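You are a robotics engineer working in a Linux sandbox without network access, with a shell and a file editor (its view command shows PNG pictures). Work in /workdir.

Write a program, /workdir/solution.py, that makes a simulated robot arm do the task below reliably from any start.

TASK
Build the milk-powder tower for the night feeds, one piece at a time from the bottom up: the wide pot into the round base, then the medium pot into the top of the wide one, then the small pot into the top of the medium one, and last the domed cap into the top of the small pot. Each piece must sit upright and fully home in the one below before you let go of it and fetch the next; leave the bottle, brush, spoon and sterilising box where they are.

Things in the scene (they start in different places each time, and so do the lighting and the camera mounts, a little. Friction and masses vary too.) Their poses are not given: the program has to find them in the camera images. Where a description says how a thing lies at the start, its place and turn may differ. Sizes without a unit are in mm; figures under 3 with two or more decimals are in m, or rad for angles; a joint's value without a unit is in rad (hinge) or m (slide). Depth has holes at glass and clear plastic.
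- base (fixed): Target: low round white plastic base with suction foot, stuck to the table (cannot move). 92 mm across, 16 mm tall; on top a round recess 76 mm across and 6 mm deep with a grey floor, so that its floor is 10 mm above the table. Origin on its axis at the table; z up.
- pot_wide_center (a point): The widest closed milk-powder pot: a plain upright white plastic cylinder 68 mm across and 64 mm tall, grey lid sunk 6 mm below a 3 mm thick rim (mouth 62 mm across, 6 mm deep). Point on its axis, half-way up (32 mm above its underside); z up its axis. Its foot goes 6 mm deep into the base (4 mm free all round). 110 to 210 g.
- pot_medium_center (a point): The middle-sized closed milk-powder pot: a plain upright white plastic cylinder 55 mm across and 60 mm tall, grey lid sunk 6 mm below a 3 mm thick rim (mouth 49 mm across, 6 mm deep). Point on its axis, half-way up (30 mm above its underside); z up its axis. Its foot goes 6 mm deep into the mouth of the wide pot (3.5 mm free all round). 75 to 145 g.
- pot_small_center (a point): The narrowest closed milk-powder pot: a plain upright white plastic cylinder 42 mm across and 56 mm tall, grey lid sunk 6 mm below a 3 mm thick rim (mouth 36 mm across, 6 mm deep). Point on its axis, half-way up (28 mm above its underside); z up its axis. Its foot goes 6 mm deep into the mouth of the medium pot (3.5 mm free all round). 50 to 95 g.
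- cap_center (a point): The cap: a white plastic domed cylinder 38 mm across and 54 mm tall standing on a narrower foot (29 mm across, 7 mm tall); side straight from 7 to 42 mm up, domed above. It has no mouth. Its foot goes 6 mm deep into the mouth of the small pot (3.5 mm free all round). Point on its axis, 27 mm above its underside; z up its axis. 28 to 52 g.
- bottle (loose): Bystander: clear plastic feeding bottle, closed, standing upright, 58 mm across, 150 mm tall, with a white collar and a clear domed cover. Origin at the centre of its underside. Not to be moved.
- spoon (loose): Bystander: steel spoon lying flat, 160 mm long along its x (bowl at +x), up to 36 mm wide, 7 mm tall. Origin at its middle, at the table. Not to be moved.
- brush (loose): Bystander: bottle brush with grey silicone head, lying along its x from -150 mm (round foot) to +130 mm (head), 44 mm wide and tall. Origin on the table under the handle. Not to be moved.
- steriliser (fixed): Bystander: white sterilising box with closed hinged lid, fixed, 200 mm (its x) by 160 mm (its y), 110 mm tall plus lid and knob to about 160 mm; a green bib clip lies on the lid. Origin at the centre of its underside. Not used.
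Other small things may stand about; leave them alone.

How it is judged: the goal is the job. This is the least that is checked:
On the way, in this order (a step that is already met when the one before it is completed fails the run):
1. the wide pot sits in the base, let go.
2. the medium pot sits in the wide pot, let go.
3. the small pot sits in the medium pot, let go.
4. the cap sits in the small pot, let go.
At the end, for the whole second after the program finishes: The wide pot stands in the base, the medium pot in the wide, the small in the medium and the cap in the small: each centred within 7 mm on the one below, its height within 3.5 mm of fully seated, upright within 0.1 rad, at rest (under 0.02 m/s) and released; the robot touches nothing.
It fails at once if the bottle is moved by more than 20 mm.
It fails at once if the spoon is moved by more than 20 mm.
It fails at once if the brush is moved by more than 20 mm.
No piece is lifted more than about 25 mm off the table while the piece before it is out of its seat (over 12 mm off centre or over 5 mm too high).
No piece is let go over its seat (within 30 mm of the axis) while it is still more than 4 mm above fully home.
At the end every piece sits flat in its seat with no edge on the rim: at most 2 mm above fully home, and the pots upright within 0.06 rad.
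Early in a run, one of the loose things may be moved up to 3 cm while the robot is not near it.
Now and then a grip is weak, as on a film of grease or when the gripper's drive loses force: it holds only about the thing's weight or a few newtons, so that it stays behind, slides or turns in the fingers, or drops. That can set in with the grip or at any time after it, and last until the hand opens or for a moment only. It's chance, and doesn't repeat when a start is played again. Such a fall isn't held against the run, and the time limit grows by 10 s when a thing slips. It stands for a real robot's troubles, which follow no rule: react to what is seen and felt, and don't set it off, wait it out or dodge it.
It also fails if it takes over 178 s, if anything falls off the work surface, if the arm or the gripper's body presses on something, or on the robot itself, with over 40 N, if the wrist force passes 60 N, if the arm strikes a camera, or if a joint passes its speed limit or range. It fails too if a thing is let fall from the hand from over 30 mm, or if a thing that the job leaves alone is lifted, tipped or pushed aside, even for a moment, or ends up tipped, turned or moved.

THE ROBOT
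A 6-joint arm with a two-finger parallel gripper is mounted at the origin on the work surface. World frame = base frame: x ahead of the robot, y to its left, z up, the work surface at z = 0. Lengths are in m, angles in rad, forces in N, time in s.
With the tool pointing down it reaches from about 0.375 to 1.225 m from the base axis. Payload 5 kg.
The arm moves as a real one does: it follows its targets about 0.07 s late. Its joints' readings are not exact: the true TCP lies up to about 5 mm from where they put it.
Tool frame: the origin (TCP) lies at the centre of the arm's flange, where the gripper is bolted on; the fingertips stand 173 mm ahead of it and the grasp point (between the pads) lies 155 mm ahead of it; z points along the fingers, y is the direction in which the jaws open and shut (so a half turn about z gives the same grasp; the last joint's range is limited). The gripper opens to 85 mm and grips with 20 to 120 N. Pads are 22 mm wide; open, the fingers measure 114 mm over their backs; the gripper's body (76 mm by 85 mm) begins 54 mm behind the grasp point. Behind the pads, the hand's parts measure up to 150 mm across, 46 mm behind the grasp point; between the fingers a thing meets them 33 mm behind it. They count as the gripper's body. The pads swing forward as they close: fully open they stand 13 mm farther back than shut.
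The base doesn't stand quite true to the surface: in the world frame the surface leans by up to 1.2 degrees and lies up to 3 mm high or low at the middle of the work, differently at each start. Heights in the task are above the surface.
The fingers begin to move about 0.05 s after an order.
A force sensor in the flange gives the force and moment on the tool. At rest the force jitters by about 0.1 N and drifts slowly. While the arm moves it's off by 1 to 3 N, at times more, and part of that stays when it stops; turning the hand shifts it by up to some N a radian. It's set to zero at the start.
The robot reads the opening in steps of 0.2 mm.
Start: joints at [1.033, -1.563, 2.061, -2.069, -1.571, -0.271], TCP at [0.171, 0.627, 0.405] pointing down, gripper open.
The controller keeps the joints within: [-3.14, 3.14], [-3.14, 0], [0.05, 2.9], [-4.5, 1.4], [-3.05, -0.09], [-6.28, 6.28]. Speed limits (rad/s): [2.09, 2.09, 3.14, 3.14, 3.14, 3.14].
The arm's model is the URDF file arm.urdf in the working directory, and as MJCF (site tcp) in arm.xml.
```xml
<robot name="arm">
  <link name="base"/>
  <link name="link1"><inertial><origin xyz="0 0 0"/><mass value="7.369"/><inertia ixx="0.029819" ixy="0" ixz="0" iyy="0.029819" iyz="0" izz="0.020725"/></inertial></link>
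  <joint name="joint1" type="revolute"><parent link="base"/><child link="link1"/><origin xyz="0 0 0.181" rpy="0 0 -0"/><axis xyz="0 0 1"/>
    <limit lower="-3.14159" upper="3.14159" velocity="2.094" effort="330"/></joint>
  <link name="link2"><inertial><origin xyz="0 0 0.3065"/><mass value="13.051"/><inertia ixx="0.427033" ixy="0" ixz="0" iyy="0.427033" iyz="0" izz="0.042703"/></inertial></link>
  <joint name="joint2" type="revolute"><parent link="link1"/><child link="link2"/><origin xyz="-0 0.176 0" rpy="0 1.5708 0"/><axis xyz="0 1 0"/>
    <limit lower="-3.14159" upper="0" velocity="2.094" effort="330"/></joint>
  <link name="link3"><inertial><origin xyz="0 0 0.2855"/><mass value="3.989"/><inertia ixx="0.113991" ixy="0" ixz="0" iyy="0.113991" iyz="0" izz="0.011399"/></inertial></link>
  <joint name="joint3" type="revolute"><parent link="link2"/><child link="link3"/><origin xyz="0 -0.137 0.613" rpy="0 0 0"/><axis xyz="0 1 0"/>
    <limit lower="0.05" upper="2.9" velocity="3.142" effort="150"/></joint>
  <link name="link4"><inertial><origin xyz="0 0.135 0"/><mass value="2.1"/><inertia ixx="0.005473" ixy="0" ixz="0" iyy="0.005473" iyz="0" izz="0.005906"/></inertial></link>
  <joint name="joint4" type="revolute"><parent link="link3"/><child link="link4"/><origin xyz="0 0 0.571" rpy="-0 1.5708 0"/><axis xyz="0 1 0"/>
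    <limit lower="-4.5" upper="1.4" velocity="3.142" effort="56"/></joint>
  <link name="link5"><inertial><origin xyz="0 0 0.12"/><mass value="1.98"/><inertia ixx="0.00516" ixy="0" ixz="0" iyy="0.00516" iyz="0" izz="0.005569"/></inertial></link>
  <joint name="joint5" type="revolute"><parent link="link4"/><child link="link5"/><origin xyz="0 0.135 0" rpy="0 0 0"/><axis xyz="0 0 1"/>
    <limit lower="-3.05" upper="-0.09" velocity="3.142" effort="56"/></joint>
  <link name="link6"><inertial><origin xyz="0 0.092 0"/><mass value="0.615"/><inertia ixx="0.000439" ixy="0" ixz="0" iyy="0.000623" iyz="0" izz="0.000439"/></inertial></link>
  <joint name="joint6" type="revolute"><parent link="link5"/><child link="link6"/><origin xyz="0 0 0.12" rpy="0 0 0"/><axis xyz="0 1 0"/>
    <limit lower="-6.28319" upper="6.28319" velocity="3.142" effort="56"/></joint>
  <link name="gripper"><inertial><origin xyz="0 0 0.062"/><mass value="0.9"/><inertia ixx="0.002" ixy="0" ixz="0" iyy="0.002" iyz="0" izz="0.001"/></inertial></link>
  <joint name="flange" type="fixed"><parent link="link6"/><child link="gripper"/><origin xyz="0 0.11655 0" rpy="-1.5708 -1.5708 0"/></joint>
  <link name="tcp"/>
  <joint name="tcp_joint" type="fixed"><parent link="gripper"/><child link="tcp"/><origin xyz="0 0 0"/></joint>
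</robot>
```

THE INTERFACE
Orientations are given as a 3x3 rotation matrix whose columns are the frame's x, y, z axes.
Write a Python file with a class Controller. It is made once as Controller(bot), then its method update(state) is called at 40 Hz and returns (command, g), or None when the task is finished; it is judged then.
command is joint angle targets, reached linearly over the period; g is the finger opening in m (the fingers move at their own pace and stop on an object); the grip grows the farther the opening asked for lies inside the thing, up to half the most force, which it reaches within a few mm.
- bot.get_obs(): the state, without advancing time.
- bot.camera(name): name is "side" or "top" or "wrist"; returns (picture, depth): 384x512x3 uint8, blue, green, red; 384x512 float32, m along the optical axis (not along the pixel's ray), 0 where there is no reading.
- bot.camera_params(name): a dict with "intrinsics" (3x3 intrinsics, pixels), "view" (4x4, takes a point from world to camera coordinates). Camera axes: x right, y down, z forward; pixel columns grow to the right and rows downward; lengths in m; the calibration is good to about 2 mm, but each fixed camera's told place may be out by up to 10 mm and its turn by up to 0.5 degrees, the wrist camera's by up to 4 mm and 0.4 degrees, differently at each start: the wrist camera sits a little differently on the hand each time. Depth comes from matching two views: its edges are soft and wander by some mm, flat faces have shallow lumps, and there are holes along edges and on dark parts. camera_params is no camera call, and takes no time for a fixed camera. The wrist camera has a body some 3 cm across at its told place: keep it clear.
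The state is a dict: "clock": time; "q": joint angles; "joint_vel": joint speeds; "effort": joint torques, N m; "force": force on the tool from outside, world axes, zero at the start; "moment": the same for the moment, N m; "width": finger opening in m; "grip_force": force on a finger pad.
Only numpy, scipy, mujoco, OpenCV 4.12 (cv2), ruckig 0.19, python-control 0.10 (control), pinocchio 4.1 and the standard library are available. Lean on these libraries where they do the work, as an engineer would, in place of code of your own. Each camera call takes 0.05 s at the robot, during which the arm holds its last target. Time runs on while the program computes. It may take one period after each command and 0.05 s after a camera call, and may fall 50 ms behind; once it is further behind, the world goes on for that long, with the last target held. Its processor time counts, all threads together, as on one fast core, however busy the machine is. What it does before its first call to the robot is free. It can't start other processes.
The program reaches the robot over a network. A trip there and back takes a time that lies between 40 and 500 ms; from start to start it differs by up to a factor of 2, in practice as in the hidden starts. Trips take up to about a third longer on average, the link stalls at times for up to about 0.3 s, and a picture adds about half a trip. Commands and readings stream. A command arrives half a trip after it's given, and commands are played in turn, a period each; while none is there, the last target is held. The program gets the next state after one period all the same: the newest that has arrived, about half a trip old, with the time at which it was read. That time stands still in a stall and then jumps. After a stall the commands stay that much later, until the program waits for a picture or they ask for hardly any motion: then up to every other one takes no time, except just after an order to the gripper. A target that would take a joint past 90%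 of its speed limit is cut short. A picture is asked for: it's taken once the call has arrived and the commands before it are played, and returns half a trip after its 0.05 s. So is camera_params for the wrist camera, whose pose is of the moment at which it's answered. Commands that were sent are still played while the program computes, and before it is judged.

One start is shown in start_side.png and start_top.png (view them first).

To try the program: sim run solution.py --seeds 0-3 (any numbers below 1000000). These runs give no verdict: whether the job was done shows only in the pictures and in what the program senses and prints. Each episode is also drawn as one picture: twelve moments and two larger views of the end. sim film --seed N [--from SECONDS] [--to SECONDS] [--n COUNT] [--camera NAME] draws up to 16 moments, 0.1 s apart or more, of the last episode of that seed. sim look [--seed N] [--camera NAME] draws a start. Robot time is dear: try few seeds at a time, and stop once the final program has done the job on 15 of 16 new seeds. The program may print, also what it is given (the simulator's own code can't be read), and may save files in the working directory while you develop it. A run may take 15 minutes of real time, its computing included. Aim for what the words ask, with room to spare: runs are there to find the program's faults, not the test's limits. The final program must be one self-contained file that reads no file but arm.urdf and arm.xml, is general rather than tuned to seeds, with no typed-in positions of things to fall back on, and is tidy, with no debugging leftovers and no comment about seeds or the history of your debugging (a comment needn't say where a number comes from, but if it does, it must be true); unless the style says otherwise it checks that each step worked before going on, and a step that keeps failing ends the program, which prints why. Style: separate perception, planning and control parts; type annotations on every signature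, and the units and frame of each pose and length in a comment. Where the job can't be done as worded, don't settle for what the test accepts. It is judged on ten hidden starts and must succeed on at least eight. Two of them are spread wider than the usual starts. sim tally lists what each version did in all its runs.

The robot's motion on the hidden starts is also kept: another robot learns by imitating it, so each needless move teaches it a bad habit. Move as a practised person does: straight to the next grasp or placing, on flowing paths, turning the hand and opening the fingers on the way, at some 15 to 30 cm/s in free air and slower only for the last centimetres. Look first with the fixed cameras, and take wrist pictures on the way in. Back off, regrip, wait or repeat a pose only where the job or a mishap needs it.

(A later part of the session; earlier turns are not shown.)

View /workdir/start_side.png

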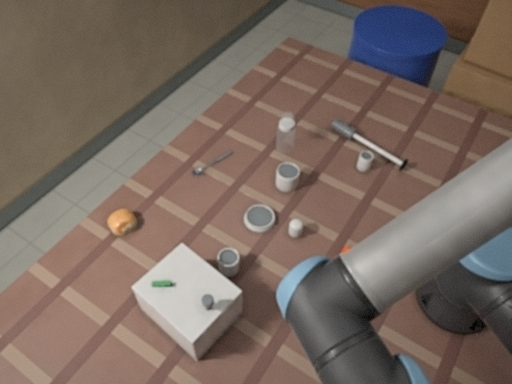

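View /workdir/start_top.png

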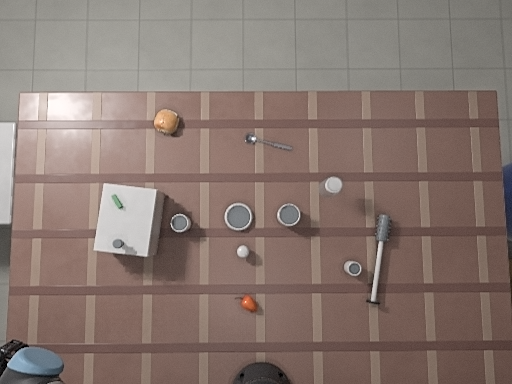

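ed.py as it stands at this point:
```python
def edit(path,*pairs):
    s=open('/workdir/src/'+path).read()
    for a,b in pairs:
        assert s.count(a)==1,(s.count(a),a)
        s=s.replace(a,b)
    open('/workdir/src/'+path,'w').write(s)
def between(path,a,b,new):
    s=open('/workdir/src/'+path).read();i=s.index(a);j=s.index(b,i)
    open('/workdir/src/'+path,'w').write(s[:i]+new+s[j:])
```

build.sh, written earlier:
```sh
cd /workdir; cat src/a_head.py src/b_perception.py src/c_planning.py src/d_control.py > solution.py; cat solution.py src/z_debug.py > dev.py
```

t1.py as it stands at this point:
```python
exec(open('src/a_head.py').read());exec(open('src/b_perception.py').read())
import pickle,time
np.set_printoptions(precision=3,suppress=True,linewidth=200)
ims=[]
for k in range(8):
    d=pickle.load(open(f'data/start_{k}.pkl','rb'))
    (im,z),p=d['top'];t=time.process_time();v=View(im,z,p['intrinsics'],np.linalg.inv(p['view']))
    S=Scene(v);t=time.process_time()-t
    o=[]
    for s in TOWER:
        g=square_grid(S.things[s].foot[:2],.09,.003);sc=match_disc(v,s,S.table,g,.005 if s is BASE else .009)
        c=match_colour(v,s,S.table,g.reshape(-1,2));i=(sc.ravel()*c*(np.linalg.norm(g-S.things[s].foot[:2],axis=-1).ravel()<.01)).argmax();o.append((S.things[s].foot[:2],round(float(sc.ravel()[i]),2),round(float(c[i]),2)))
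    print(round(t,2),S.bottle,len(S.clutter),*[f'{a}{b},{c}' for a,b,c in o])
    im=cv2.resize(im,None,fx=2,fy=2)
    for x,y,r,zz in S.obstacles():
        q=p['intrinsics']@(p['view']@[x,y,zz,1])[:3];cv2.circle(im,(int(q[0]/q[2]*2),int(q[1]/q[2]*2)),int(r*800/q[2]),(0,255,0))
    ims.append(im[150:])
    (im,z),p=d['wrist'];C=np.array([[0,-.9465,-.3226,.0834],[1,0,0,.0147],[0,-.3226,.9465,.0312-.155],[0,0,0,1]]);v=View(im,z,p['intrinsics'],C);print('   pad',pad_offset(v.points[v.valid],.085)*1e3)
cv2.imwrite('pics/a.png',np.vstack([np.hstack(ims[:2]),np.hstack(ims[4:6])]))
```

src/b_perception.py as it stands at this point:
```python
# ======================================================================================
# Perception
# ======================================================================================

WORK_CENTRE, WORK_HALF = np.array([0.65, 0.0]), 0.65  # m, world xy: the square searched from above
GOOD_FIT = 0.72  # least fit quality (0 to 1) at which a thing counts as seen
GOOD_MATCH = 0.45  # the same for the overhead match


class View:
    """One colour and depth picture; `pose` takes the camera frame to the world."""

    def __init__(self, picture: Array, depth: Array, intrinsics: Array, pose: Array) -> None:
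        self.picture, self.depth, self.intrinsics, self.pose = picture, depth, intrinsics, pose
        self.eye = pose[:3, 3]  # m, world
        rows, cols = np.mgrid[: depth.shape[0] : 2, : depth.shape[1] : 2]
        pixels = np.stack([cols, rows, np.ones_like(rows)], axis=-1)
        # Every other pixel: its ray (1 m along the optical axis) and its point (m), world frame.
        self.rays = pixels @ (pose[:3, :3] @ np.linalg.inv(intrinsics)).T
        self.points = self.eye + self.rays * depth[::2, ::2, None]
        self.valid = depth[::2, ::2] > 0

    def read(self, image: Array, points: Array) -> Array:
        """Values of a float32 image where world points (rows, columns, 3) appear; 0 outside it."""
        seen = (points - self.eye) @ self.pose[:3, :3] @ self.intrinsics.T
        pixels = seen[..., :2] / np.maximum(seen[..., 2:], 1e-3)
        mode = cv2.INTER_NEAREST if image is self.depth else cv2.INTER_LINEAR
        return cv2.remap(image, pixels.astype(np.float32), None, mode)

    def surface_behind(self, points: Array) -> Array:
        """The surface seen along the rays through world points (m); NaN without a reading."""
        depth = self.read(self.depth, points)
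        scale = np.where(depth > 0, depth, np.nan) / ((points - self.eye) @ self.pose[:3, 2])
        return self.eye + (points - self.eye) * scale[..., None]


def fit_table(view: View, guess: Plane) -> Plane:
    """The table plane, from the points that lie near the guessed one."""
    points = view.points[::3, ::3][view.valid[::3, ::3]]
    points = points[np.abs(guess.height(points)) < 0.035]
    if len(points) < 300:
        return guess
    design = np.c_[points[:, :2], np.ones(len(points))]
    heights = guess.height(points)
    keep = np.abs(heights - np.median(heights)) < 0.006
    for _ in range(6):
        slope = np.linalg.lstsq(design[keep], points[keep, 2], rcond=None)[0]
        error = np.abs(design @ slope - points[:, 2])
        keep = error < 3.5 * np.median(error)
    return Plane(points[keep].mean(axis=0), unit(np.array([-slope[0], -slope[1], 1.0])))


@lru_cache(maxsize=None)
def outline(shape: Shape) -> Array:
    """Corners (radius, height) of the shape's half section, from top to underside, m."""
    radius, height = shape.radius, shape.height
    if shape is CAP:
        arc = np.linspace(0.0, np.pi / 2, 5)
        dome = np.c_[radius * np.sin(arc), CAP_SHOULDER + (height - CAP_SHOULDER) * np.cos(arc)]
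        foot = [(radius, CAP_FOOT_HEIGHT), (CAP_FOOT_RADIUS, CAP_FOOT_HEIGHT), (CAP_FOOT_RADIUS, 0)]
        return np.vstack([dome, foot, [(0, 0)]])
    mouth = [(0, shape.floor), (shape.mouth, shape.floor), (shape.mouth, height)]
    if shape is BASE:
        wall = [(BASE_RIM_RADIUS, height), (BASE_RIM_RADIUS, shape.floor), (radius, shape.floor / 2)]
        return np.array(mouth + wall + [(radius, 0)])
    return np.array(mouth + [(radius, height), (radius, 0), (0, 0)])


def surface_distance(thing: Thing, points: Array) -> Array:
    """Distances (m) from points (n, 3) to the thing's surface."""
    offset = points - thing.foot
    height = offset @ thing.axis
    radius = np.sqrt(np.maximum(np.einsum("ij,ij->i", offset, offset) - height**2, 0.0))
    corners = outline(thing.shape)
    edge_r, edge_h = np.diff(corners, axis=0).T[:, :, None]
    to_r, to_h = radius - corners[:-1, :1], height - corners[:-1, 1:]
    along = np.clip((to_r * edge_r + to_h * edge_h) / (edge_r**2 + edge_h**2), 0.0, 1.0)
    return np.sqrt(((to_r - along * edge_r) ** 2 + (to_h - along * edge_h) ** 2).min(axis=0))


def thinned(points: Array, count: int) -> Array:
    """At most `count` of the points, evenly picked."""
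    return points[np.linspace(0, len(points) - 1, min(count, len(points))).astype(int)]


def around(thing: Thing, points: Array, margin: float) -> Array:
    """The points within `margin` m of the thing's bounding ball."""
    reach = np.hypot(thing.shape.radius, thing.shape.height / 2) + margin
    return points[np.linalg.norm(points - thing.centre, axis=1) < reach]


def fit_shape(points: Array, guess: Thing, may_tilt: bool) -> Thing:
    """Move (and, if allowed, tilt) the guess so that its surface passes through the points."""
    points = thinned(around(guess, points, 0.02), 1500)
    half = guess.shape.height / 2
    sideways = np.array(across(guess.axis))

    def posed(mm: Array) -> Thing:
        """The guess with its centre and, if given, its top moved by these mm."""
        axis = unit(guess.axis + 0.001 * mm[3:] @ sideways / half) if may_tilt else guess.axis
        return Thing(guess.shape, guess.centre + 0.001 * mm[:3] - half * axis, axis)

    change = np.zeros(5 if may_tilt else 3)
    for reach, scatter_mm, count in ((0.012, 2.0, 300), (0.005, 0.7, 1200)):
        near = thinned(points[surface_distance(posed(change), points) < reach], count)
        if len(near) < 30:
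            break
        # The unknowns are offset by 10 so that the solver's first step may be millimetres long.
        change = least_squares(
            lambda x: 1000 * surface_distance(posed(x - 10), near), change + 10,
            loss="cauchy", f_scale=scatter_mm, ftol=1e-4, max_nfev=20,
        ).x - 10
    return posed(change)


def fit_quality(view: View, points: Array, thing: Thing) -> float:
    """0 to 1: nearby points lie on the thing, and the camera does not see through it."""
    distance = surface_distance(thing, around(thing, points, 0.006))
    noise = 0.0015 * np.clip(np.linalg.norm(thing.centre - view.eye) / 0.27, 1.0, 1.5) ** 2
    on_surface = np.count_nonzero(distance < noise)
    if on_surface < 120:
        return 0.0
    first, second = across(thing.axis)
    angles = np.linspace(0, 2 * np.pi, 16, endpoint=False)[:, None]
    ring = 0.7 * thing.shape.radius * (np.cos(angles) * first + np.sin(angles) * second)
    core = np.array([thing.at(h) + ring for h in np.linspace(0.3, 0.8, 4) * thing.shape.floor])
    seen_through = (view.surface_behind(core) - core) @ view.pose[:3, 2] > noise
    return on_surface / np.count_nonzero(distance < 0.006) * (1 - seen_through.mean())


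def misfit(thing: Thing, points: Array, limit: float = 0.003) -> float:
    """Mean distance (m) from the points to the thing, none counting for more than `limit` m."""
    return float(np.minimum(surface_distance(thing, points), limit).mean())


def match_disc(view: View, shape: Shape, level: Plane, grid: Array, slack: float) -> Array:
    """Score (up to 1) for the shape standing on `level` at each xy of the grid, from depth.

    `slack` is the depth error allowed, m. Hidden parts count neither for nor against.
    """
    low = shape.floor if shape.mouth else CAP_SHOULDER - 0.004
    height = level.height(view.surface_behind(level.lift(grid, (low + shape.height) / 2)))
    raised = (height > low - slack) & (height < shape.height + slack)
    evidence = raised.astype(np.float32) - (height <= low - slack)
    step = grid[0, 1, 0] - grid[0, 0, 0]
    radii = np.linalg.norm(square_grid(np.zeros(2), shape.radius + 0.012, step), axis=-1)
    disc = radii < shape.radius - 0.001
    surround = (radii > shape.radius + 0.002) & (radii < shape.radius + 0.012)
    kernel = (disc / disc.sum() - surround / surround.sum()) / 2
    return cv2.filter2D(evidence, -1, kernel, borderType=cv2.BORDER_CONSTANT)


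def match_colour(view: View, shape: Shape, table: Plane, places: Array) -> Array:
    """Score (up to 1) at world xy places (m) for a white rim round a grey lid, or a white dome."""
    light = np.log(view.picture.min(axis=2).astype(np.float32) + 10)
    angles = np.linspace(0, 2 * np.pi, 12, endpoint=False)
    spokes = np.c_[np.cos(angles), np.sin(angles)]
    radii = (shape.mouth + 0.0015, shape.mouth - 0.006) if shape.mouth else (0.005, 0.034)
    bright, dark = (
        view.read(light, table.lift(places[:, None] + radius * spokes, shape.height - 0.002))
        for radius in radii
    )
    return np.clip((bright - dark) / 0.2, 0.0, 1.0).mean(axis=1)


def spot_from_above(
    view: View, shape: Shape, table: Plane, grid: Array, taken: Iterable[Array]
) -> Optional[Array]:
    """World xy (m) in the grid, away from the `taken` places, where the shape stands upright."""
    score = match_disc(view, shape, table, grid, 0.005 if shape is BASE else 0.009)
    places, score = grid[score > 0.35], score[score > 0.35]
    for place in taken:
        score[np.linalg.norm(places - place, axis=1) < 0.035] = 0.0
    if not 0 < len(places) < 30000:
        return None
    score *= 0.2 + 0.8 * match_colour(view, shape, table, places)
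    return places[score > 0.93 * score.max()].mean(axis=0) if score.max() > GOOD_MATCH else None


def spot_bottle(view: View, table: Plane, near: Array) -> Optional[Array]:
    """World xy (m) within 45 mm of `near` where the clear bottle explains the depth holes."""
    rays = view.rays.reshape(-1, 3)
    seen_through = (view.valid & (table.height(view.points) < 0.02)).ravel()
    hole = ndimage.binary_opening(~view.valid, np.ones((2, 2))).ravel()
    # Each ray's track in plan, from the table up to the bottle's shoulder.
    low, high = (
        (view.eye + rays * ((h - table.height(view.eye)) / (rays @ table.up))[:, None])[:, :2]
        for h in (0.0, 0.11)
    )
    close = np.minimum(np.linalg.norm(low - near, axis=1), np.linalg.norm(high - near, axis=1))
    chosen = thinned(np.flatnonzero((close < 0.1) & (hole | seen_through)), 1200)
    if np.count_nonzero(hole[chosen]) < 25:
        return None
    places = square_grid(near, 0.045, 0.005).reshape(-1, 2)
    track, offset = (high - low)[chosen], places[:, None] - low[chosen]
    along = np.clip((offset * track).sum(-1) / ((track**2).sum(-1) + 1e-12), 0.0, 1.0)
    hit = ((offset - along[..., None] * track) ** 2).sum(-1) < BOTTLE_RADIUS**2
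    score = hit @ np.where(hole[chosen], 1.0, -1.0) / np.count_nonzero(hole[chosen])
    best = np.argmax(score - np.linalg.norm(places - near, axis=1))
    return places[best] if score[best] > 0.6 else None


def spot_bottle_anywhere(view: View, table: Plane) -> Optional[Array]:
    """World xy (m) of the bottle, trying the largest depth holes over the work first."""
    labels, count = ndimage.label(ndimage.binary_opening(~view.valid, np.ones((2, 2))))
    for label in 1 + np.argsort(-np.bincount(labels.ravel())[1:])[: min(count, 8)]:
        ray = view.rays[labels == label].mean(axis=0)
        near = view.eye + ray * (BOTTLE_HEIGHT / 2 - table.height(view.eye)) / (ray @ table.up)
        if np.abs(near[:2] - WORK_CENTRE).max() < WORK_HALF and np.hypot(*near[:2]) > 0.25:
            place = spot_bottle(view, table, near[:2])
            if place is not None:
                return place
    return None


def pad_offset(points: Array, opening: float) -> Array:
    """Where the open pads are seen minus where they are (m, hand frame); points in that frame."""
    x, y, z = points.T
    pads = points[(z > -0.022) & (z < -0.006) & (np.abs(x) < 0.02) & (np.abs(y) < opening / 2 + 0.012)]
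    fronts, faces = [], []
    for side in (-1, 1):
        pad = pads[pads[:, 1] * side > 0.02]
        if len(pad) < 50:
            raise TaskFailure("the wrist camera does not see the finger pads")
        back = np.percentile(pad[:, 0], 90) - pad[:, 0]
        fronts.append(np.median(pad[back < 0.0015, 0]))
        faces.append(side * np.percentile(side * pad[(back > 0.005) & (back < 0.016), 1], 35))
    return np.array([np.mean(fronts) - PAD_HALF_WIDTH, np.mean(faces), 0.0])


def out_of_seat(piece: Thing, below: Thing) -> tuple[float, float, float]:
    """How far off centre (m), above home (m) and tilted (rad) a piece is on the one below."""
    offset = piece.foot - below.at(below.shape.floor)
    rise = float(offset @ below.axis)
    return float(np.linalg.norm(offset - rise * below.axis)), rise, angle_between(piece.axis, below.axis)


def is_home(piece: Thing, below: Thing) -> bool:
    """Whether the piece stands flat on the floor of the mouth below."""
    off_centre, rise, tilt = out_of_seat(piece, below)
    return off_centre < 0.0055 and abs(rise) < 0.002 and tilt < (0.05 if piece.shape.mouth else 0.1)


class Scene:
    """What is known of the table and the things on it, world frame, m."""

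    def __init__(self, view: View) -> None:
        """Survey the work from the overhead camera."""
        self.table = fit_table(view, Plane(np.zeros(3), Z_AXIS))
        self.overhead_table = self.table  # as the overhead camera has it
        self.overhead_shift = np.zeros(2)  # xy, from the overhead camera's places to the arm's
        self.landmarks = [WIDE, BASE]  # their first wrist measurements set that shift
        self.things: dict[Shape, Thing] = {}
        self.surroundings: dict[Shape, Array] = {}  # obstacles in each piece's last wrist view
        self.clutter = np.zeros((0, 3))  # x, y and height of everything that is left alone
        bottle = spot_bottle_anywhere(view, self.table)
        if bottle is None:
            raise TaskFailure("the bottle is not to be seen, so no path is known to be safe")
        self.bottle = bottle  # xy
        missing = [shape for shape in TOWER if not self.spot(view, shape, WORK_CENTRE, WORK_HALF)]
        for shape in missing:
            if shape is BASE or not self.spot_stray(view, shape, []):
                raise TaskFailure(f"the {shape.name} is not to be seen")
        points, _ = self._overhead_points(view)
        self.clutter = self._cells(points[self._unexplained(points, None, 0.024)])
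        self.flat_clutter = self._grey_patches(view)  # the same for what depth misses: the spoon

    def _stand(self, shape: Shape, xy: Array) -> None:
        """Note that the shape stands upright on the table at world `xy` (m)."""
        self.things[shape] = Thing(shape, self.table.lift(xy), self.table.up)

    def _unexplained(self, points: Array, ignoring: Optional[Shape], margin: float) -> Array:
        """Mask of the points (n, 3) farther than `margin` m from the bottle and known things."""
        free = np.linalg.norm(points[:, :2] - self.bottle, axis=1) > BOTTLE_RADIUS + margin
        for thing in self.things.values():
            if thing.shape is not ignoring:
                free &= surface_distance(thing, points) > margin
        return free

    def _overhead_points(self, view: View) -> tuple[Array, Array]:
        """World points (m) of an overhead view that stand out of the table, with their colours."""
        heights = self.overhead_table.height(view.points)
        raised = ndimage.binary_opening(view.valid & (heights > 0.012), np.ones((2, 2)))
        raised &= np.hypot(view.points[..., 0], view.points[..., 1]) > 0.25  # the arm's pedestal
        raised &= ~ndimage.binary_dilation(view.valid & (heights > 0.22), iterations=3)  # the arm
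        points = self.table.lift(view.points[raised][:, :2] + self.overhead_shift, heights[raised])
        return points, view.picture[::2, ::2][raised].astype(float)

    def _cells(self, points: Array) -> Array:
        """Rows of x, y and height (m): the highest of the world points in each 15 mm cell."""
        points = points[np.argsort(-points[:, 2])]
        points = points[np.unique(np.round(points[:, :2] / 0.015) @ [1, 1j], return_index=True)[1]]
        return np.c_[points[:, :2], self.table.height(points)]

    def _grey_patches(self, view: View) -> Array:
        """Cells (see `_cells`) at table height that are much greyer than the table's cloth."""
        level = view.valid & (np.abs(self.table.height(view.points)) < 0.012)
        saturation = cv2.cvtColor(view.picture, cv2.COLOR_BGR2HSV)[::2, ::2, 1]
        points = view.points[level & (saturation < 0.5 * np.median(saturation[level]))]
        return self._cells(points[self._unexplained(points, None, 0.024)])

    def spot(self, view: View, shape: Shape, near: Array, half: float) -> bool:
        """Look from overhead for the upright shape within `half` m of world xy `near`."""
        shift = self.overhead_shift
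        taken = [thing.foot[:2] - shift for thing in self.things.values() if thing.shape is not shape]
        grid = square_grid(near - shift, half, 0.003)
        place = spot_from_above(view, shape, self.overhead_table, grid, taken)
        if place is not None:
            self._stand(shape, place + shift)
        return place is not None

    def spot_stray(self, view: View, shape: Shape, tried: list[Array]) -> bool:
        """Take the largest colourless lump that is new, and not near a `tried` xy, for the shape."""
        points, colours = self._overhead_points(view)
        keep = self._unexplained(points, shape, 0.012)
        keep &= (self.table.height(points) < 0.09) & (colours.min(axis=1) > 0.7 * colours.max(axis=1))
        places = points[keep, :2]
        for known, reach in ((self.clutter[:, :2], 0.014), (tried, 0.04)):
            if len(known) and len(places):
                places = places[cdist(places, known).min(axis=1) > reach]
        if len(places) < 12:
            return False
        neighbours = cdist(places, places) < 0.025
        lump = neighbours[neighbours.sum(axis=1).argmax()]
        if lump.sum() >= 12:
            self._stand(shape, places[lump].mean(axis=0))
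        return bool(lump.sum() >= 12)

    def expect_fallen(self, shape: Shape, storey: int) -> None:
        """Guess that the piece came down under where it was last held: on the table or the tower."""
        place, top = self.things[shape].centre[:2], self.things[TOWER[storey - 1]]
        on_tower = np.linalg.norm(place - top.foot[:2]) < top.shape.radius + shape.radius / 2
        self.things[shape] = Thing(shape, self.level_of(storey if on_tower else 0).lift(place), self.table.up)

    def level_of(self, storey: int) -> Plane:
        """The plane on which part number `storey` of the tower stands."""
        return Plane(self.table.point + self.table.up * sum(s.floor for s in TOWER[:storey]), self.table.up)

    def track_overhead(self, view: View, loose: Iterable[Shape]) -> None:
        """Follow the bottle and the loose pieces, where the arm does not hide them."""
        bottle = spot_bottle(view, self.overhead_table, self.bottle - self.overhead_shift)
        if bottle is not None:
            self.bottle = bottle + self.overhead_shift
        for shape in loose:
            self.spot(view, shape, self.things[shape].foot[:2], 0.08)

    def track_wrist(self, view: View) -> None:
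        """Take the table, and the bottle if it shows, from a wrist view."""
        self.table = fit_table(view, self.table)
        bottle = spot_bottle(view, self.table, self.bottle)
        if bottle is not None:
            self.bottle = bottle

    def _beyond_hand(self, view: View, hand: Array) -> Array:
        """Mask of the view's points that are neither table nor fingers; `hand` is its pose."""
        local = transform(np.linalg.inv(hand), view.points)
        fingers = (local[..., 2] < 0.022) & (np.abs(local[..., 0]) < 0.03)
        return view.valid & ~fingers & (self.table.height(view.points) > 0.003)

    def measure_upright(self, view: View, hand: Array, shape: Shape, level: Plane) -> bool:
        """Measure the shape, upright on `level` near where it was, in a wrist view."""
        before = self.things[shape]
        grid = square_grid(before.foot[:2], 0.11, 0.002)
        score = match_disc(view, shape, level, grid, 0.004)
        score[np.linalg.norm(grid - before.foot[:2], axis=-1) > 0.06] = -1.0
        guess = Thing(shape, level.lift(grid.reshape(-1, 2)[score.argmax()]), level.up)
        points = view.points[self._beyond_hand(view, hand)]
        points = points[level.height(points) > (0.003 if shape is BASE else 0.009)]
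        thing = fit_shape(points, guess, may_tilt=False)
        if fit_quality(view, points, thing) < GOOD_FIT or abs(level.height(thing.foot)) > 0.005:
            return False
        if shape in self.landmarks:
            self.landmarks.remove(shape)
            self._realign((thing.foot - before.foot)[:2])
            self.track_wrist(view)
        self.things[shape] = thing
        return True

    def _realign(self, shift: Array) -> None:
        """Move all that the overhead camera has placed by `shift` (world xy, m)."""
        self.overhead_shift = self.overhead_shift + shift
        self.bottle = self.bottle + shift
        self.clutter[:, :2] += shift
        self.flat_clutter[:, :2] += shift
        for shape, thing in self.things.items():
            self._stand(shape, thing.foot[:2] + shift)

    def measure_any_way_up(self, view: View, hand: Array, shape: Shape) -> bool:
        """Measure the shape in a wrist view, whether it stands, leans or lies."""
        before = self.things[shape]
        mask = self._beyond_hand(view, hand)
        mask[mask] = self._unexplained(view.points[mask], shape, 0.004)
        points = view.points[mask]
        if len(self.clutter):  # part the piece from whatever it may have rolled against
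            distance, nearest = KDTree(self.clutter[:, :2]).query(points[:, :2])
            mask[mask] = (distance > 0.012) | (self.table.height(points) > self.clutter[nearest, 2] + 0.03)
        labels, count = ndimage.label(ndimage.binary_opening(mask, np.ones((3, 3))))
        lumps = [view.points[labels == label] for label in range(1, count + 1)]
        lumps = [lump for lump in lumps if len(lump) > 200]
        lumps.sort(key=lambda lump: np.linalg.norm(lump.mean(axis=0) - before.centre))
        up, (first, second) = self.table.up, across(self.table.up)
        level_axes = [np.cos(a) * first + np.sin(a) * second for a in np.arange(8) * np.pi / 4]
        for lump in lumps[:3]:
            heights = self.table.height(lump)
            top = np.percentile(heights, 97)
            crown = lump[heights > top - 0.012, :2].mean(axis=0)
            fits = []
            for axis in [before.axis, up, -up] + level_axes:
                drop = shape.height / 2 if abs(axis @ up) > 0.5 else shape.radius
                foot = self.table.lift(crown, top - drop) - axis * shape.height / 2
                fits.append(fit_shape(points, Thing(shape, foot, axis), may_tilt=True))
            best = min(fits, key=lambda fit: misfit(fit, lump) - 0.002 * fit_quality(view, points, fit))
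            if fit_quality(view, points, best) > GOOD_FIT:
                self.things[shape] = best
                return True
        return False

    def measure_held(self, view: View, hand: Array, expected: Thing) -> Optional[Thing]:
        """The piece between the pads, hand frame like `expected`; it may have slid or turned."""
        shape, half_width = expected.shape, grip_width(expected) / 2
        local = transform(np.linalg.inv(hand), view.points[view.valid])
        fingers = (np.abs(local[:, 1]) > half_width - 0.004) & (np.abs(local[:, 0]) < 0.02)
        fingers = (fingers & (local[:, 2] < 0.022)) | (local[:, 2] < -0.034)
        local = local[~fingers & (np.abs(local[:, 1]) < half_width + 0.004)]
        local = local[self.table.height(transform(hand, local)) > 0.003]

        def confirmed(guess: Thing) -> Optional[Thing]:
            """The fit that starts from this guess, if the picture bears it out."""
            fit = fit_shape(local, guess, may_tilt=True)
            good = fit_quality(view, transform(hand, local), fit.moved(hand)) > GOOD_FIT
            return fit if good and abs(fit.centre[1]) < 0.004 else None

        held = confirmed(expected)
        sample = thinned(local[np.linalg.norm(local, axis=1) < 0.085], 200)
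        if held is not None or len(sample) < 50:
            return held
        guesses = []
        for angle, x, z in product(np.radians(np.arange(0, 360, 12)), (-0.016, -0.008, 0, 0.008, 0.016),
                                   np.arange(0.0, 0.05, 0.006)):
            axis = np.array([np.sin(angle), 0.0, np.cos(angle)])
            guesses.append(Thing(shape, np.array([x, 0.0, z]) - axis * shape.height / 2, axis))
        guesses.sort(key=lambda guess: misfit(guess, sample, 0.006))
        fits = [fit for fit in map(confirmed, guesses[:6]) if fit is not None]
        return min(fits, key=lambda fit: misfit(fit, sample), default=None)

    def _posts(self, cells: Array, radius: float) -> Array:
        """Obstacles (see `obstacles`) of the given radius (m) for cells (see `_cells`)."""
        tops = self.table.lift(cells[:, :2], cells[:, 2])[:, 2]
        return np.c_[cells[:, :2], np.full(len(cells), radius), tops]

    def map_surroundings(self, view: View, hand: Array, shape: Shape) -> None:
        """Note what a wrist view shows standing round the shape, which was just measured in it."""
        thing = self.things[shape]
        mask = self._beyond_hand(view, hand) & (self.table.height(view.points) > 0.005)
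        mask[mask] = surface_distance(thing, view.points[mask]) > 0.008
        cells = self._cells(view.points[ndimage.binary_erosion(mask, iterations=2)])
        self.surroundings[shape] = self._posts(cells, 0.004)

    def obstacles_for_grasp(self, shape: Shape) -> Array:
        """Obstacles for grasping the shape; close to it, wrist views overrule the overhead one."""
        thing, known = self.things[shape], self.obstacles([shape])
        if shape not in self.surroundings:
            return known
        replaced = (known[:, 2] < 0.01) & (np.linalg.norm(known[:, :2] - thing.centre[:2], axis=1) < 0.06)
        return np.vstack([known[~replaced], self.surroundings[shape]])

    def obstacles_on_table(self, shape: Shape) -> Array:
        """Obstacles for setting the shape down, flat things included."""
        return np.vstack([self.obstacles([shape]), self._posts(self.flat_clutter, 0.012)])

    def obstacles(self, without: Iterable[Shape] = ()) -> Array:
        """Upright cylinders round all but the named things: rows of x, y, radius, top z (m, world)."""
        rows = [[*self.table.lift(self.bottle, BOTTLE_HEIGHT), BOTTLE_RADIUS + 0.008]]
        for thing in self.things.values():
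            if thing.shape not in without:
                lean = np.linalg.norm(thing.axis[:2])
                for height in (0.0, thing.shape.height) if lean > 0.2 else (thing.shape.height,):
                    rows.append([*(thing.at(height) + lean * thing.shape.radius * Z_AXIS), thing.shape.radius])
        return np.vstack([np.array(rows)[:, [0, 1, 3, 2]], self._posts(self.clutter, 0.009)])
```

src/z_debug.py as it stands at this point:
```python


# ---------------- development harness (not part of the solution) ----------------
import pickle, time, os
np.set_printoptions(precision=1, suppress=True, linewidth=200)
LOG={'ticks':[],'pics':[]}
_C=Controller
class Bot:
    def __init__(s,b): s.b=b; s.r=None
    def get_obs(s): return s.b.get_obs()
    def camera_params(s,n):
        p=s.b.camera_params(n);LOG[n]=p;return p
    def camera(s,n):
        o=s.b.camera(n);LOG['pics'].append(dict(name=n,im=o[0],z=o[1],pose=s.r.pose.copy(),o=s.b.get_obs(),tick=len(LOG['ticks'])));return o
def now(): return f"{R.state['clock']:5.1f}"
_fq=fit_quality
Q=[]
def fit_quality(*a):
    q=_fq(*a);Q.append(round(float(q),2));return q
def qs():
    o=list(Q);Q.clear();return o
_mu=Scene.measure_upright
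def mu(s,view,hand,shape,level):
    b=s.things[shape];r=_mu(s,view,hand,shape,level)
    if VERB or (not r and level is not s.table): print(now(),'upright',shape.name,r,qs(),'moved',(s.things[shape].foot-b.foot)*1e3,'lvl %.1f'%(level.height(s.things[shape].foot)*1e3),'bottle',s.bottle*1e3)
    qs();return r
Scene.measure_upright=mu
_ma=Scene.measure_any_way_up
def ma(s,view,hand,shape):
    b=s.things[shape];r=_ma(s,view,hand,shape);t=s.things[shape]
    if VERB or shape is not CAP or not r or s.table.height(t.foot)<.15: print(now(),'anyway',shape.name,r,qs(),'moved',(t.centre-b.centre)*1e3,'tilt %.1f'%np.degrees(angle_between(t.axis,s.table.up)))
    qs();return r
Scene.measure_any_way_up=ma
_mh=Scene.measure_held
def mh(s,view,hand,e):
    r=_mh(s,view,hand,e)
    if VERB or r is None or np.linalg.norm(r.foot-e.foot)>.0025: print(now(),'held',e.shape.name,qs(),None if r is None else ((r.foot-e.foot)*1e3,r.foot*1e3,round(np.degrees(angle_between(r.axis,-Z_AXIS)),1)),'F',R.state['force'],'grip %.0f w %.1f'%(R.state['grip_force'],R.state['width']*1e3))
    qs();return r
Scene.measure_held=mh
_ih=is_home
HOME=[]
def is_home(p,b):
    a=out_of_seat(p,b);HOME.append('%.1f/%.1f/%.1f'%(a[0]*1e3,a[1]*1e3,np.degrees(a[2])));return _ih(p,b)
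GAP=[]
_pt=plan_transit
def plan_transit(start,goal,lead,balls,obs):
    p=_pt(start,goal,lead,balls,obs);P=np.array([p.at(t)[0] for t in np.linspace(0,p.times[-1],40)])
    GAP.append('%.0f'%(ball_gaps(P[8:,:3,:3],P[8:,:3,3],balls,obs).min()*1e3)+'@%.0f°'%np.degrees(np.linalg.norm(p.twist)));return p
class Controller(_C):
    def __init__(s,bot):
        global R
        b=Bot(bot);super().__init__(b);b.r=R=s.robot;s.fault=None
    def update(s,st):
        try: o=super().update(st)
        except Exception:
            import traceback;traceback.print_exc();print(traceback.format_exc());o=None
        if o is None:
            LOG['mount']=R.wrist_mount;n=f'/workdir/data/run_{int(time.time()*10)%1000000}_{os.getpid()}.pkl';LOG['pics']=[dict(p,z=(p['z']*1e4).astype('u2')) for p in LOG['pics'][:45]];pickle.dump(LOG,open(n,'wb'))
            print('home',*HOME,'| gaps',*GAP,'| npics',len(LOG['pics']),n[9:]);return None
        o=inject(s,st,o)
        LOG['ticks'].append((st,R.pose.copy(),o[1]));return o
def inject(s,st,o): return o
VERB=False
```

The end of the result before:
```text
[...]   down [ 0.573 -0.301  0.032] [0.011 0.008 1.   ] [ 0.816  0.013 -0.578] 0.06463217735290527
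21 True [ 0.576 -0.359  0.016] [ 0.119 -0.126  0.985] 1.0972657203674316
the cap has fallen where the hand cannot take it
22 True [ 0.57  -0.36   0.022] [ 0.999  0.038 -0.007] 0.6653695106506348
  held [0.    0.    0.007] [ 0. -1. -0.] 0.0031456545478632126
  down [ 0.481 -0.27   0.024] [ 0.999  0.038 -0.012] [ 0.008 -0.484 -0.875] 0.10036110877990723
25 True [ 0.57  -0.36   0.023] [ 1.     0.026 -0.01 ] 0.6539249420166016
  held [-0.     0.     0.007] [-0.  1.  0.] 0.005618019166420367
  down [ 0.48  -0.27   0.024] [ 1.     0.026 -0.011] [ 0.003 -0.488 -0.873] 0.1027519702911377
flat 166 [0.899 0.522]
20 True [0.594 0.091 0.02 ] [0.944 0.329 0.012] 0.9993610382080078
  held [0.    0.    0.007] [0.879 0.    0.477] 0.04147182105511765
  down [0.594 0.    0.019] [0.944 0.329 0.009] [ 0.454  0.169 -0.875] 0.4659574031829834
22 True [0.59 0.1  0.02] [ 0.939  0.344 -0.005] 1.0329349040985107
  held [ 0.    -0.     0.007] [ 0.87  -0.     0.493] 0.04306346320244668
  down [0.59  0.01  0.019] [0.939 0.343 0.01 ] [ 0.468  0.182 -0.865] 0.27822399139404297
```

```bash
cd /workdir; python - <<'E'
from ed import *
P='b_perception.py'
edit(P,("GOOD_FIT = 0.72","GOOD_FIT = 0.8"),("abs(level.height(thing.foot)) > 0.005","abs(level.height(thing.foot)) > 0.0035"),
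("""            best = min(fits, key=lambda fit: misfit(fit, lump) - 0.002 * fit_quality(view, points, fit))
            if fit_quality(view, points, best) > GOOD_FIT:
                self.things[shape] = best
                return True
""","""            fits = [fit for fit in fits if self._is_above_table(fit) and fit_quality(view, points, fit) > GOOD_FIT]
            if fits:
                self.things[shape] = min(fits, key=lambda fit: misfit(fit, lump))
                return True
"""),
("""        points = view.points[mask]
        if len""","""        points = view.points[mask]
        if before.axis @ self.table.up > 0.99:  # most often it stands just where it was left
            fit = fit_shape(points, before, may_tilt=True)
            if fit_quality(view, points, fit) > 0.93 and self._is_above_table(fit):
                self.things[shape] = fit
                return True
        if len"""),
("    def measure_any_way_up(",'''    def _is_above_table(self, thing: Thing) -> bool:
        """Whether no part of the thing reaches into the table."""
        radius, height = outline(thing.shape).T
        rise = thing.axis @ self.table.up
        lowest = (height * rise - radius * np.sqrt(max(1 - rise**2, 0.0))).min()
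        return bool(self.table.height(thing.foot) + lowest > -0.003)

    def measure_any_way_up('''))
s=open('src/z_debug.py').read()
s=s.replace("    qs();return r\nScene.measure_upright","    if r: MQ.append(Q[-1] if Q else 1)\n    qs();return r\nScene.measure_upright").replace("Q=[]\n","Q=[];MQ=[];HQ=[];PG=[]\n")
s=s.replace("    qs();return r\nScene.measure_held","    if r and Q: HQ.append(Q[-1])\n    qs();return r\nScene.measure_held")
s=s.replace("'| npics'","'| posegap',*PG,'| minq',min(MQ),min(HQ),'| npics'")
s=s.replace("class Controller(_C)","""_bs=best_spin
def best_spin(pose,piece,now,obs):
    p=_bs(pose,piece,now,obs);g='%.0f'%(approach_gaps(p[None],hand_balls(opening_for(piece.moved(np.linalg.inv(p)))),obs).min()*1e3);PG.append(g);return p
class Controller(_C)""")
s=s.replace("r,qs(),'moved',(t.centre","r,max(qs()+[0]),'moved',(t.centre")
open('src/z_debug.py','w').write(s)
E
sh build.sh; OMP_NUM_THREADS=1 python t4.py | grep -E "^[0-9]";(cat dev.py src/inj_drop.py; echo "WHICH=(MEDIUM,CAP);SHARE=.5") > devA.py; sim run devA.py --seeds 3-5
```

```text
19 True [ 0.572 -0.301  0.023] [ 0.999  0.021 -0.034] 0.7416315078735352
21 False [ 0.572 -0.301  0.023] [ 0.999  0.021 -0.034] 1.1216976642608643
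22 True [ 0.57  -0.36   0.022] [ 0.999  0.038 -0.007] 0.5924868583679199
25 True [ 0.57  -0.36   0.023] [ 1.     0.027 -0.015] 0.9064490795135498
20 True [0.594 0.091 0.02 ] [0.944 0.328 0.012] 0.8076193332672119
22 True [0.59 0.1  0.02] [ 0.939  0.344 -0.005] 0.9834129810333252
seed 3: ran (77.83 s, 2.22 s of it while the program computed)
  peaks (forces smoothed over 0.04 s; joint_speed as a share of its limit): {'wrist_N': 21.23, 'joint_speed': 0.72}
  printed:
     14.6 INJECT drop medium pot [493.9  45.6 143.9]
    15.2 s: the medium pot slipped out of the fingers
     16.4 anyway medium pot True 0.95 moved [ 36.7  41.1 -70.7] tilt 90.2
     18.0 anyway wide pot True 0.98 moved [-1.  -1.   0.7] tilt 0.1
     19.3 anyway medium pot True 0.97 moved [ 1.7  0.9 -0.1] tilt 89.4
    21.0 s: setting the medium pot down to take it afresh
     26.4 anyway medium pot True 0.98 moved [0.3 0.9 0.3] tilt 89.5
    28.0 s: setting the medium pot down to take it afresh
     51.9 INJECT drop cap [506.5 -47.2 217.6]
    52.6 s: the cap slipped out of the fingers
     53.6 anyway cap False 0.0 moved [0. 0. 0.] tilt 0.1
     56.1 anyway cap True 0.96 moved [ -1.   -3.  -11.4] tilt 90.0
     58.5 anyway small pot True 0.98 moved [ 0.1 -0.2  0.6] tilt 0.5
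     61.1 anyway cap True 0.94 moved [ 0.  -0.1 -0.4] tilt 89.2
    62.8 s: setting the cap down to take it afresh
    The tower is built.
    home 0.4/-0.4/0.3 112.2/-40.6/89.9 1.3/0.3/0.1 0.1/-0.6/0.2 0.3/-0.5/0.4 311.1/-154.7/89.8 0.5/0.1/0.5 0.4/-0.6/0.5 0.5/-0.1/0.7 | gaps 33@1° 11@0° 9@30° 15@0° 9@0° 33@53° 33@14° 11@1° 5@21° 26@90° 14@54° 15@0° 29@158° 18@1° 15@0° 20@0° 11@0° 35@0° 27@0° 31@71° 36@89° 17@55° 19@1° 4@1° | posegap 120 120 65 28 25 113 74 19 46 47 102 21 19 137 64 65 925 925 925 925 57 56 925 925 | minq 0.96 0.92 | npics 41 data/run_224092_29466.pkl
seed 4: ran (62.13 s, 2.1 s of it while the program computed)
  peaks (forces smoothed over 0.04 s; joint_speed as a share of its limit): {'wrist_N': 15.0, 'joint_speed': 0.5}
  printed:
     14.9 INJECT drop medium pot [511.9 -15.5 135.5]
    15.7 s: the medium pot slipped out of the fingers
     18.5 anyway wide pot True 0.98 moved [ 0.3 -0.3  0.9] tilt 0.1
     39.8 INJECT drop cap [ 502.5 -187.3  212.7]
    40.7 s: the cap slipped out of the fingers
     41.9 anyway cap True 0.97 moved [-83.   32.8  -7.1] tilt 90.8
     43.3 anyway small pot True 0.98 moved [-0.1 -0.1  0.6] tilt 0.3
     45.1 anyway cap True 0.97 moved [-27.7  -1.7   1.1] tilt 88.4
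     46.4 anyway cap True 0.96 moved [ 0.   0.2 -0.3] tilt 90.0
    48.3 s: setting the cap down to take it afresh
    The tower is built.
    home 0.3/-0.5/0.2 79.5/-67.1/0.3 0.2/0.4/0.1 0.3/-0.6/0.2 0.3/-0.6/0.3 122.8/-152.7/91.0 0.1/-0.0/0.3 0.4/-0.6/0.7 0.7/-0.2/0.3 | gaps 28@8° 11@15° 17@0° 15@8° 19@45° 16@30° 23@22° 8@38° 22@0° 19@0° 18@0° 20@0° 22@0° 30@0° 31@45° 27@1° 35@90° 15@51° 20@0° 4@1° | posegap 30 30 23 73 72 29 15 19 19 22 29 43 39 46 110 106 68 -0 47 28 30 76 81 | minq 0.95 0.91 | npics 31 data/run_223536_29471.pkl
seed 5: ran (73.5 s, 1.49 s of it while the program computed)
  peaks (forces smoothed over 0.04 s; joint_speed as a share of its limit): {'wrist_N': 17.44, 'joint_speed': 0.72}
  printed:
     14.5 INJECT drop medium pot [ 593.3 -194.9  141.1]
    15.2 s: the medium pot slipped out of the fingers
     16.4 anyway medium pot True 0.98 moved [106.6 -39.9 -71.3] tilt 90.0
     17.8 anyway wide pot True 0.98 moved [-2.7  2.1  1. ] tilt 0.1
     19.9 anyway medium pot True 0.96 moved [-0.8  0.5 -0.2] tilt 89.8
    21.6 s: setting the medium pot down to take it afresh
     50.2 INJECT drop cap [ 585.8 -135.8  225. ]
    50.9 s: the cap slipped out of the fingers
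     52.1 anyway cap True 0.99 moved [ 202.8   68.7 -178.5] tilt 89.8
     53.4 anyway small pot True 0.98 moved [-0.3 -0.3  0.7] tilt 0.4
     55.7 anyway cap True 0.94 moved [ 0.9  0.2 -0. ] tilt 90.3
    57.5 s: setting the cap down to take it afresh
    The tower is built.
    home 0.2/-0.5/0.2 109.6/-40.4/90.1 3.7/0.5/0.1 0.2/-0.4/0.3 0.3/-0.5/0.3 213.8/-151.7/89.6 0.6/0.1/0.4 0.1/-0.6/0.3 0.5/-0.2/1.0 | gaps 34@1° 11@0° 15@0° 15@0° 8@0° 34@23° 26@68° 36@90° 15@56° 15@0° 22@0° 19@0° 15@0° 20@0° 9@0° 36@0° 35@75° 33@90° 18@61° 20@0° 4@1° | posegap 59 59 68 54 56 103 75 20 29 27 96 149 154 129 54 54 925 925 301 26 28 925 925 | minq 0.94 0.91 | npics 37 data/run_223924_29470.pkl
seed 3 drawn, picture: /workdir/pics/film_26_3.png
seed 4 drawn, picture: /workdir/pics/film_26_4.png
seed 5 drawn, picture: /workdir/pics/film_26_5.png
3 run
```

View /workdir/pics/film_26_3.png

View /workdir/pics/film_26_5.png

```bash
cd /workdir; cat > src/inj_rim.py <<'E'
_lower=Builder.lower;DONE=set()
def lower(s,held,target):
    if held.shape not in DONE:
        DONE.add(held.shape);target=Thing(target.shape,target.foot+np.array([.005,.004,0]),target.axis);print(now(),'INJECT offset',held.shape.name)
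    r=yield from _lower(s,held,target);print(now(),'after lower',R.state['force'],R.state['grip_force']);return r
Builder.lower=lower
E
cat dev.py src/inj_rim.py > devB.py; sim run devB.py --seeds 10-11
```

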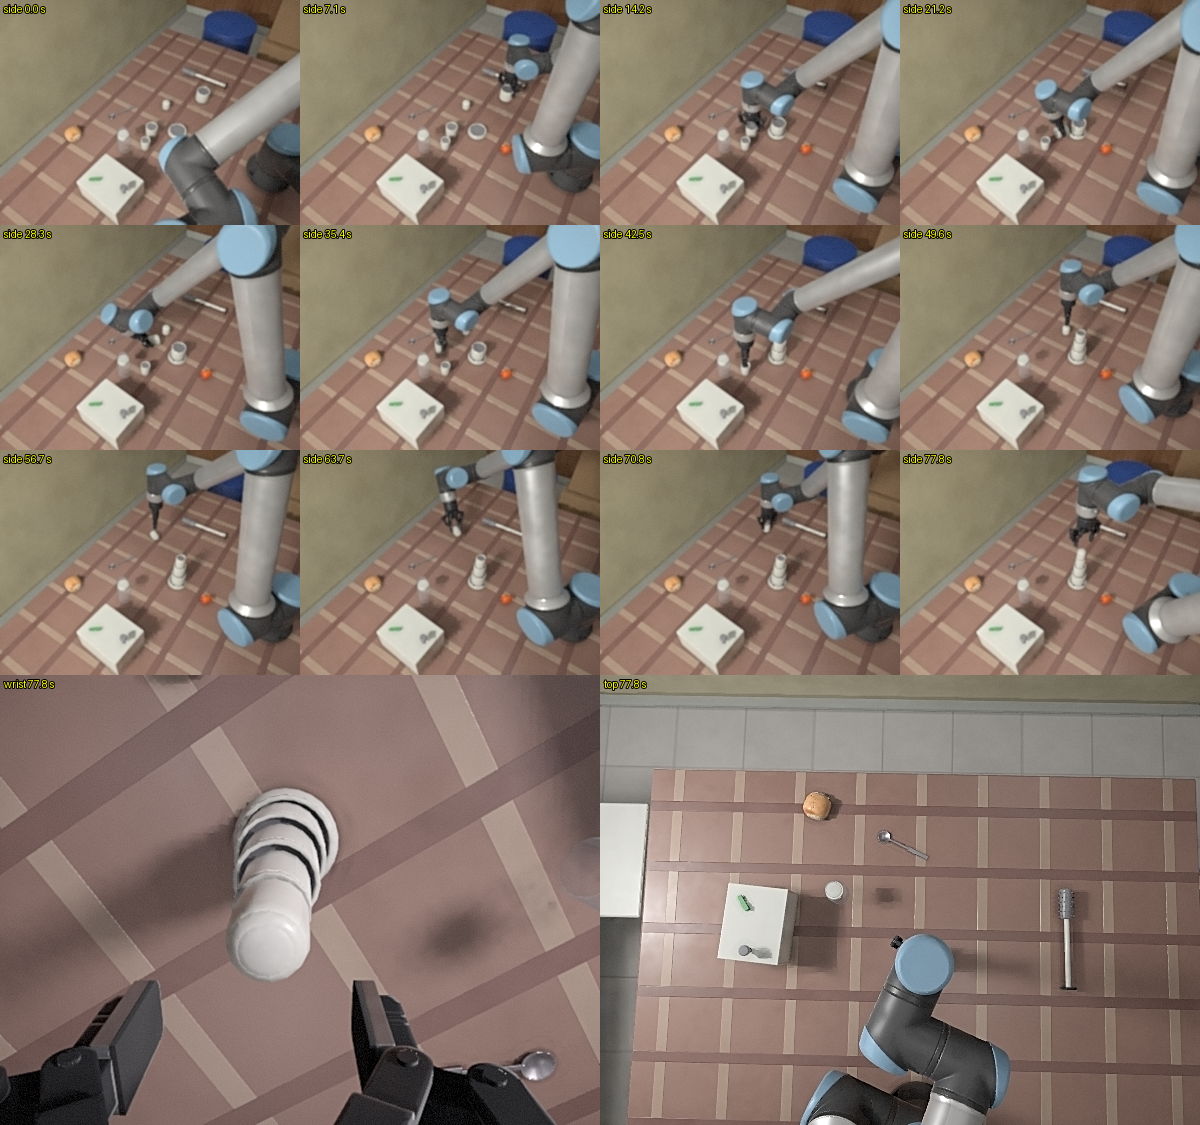

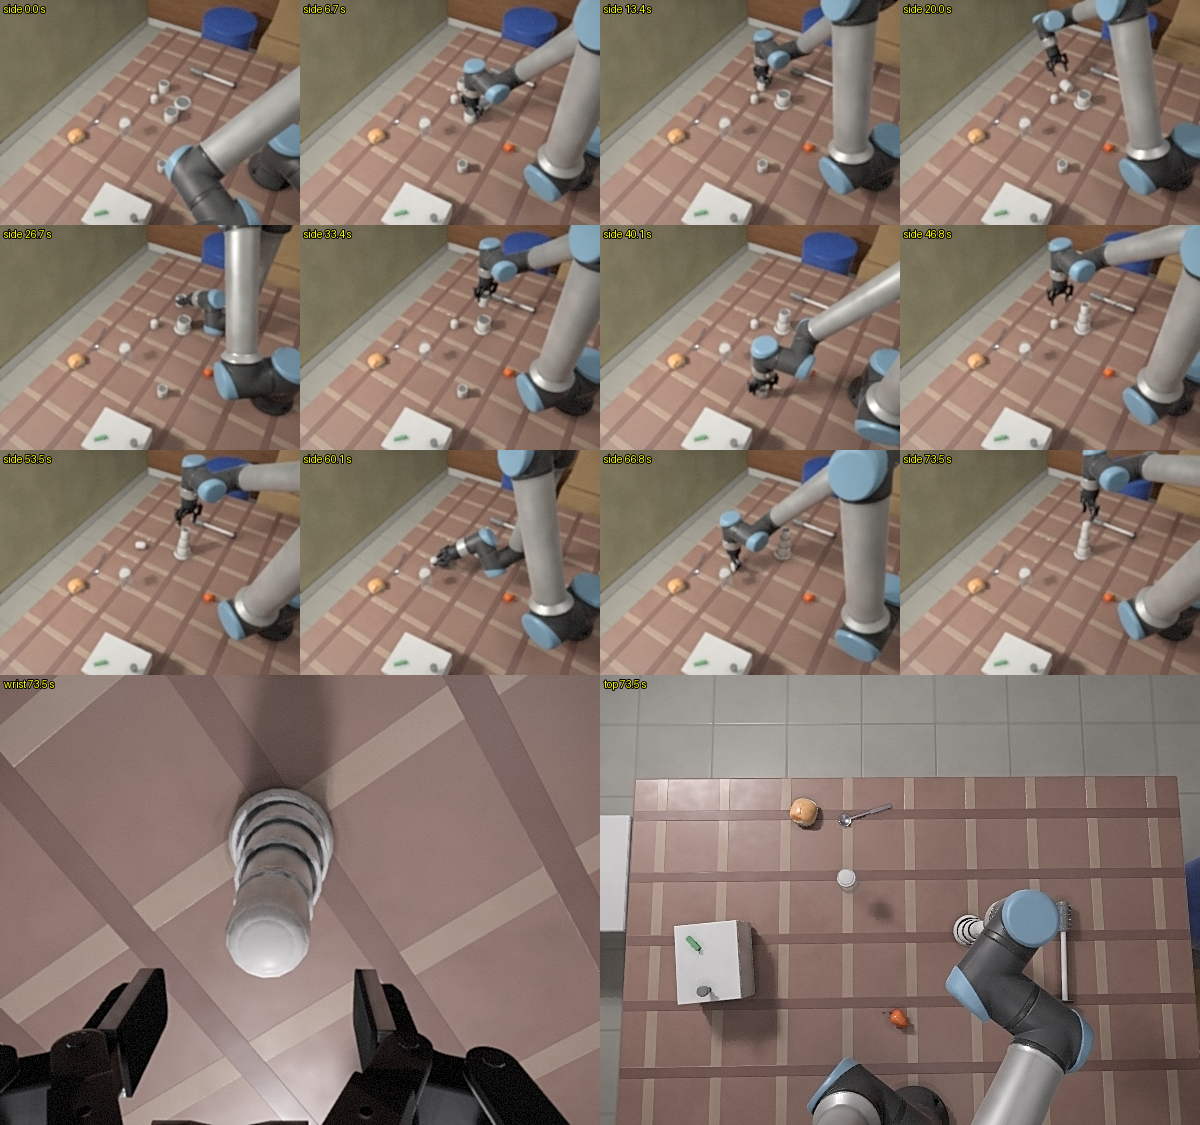

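```text
seed 10: ran (47.05 s, 1.18 s of it while the program computed)
  peaks (forces smoothed over 0.04 s; joint_speed as a share of its limit): {'wrist_N': 51.1, 'joint_speed': 0.39}
  printed:
      8.6 INJECT offset wide pot
     10.1 after lower [-23.4  -3.1  32.2] 23.32279601600021
    10.1 s: the wide pot did not go home
     12.6 after lower [-0.9  1.8  7.5] 3.531938546220772
     19.2 INJECT offset medium pot
     20.6 held medium pot [0.96] (array([ 2.9, -0.4, -1.6]), array([ 2.8, -0.5, 39.2]), np.float64(3.4)) F [-7.3 -0.8 31.7] grip 18 w 54.9
     20.6 after lower [-7.3 -0.8 31.7] 17.60185050079599
    20.6 s: the medium pot did not go home
     23.0 after lower [-2.1  1.6  6.3] 16.695252140052617
     30.2 INJECT offset small pot
     31.7 after lower [-1.2  2.3  6.6] 13.972860798239708
    31.7 s: the small pot did not go home
     34.2 after lower [-1.1  1.3  7. ] 13.952653035521507
     40.3 INJECT offset cap
     41.8 after lower [-1.   2.2  6.3] 17.152286357159028
    41.8 s: the cap did not go home
     44.2 after lower [0.3 1.3 5.4] 16.980078719789162
    The tower is built.
    home 6.0/-0.2/0.1 0.2/-0.4/0.2 9.2/0.9/3.4 0.3/-0.5/0.3 7.3/-0.4/1.0 0.2/-0.5/0.3 6.4/-0.5/0.1 0.2/-0.7/0.2 1.2/-0.4/2.3 | gaps 32@1° 11@22° 19@1° 15@0° 18@3° 19@0° 17@8° 20@0° 4@1° | posegap 35 35 28 74 72 33 33 31 50 34 39 75 80 | minq 0.93 0.9 | npics 26 data/run_226250_4055.pkl
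seed 11: ran (51.42 s, 0.54 s of it while the program computed)
  peaks (forces smoothed over 0.04 s; joint_speed as a share of its limit): {'wrist_N': 54.3, 'joint_speed': 0.57}
  printed:
    7.5 s: the wide pot slipped out of the fingers
     12.7 INJECT offset wide pot
     14.3 after lower [-20.8  -5.7  28.2] 15.680836346000433
    14.3 s: the wide pot did not go home
     16.8 after lower [-4.5  0.2 13.9] 14.24179594963789
     24.2 INJECT offset medium pot
     25.6 after lower [-4.  -0.1 12.1] 20.120243848614336
    25.6 s: the medium pot did not go home
     28.0 after lower [-3.   0.2  9.8] 20.219398737531264
     34.4 INJECT offset small pot
     36.0 after lower [-4.8  3.5 13.2] 10.613224650733173
    36.0 s: the small pot did not go home
     38.3 after lower [-4.8  4.4  8.2] 10.24153009755537
     44.7 INJECT offset cap
     46.2 after lower [-2.   5.8  6. ] 17.984903582255356
    46.2 s: the cap did not go home
     48.6 after lower [-1.8  6.1  9.3] 18.232855661481153
    The tower is built.
    home 173.7/-10.0/0.0 6.1/0.3/0.2 0.1/-0.4/0.1 6.5/-0.5/0.2 0.1/-0.4/0.2 6.2/-0.8/0.5 0.1/-0.5/0.1 6.4/-0.6/0.4 0.4/-0.7/0.7 1.3/-0.1/1.7 | gaps 34@0° 10@0° 33@0° 10@0° 24@0° 15@0° 25@98° 18@1° 18@45° 20@0° 4@1° | posegap 72 54 106 72 54 51 106 121 119 125 24 25 180 15 14 925 925 | minq 0.94 0.9 | npics 29 data/run_226730_4054.pkl
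seed 10 drawn, picture: /workdir/pics/film_28_10.png
seed 11 drawn, picture: /workdir/pics/film_28_11.png
2 run
```

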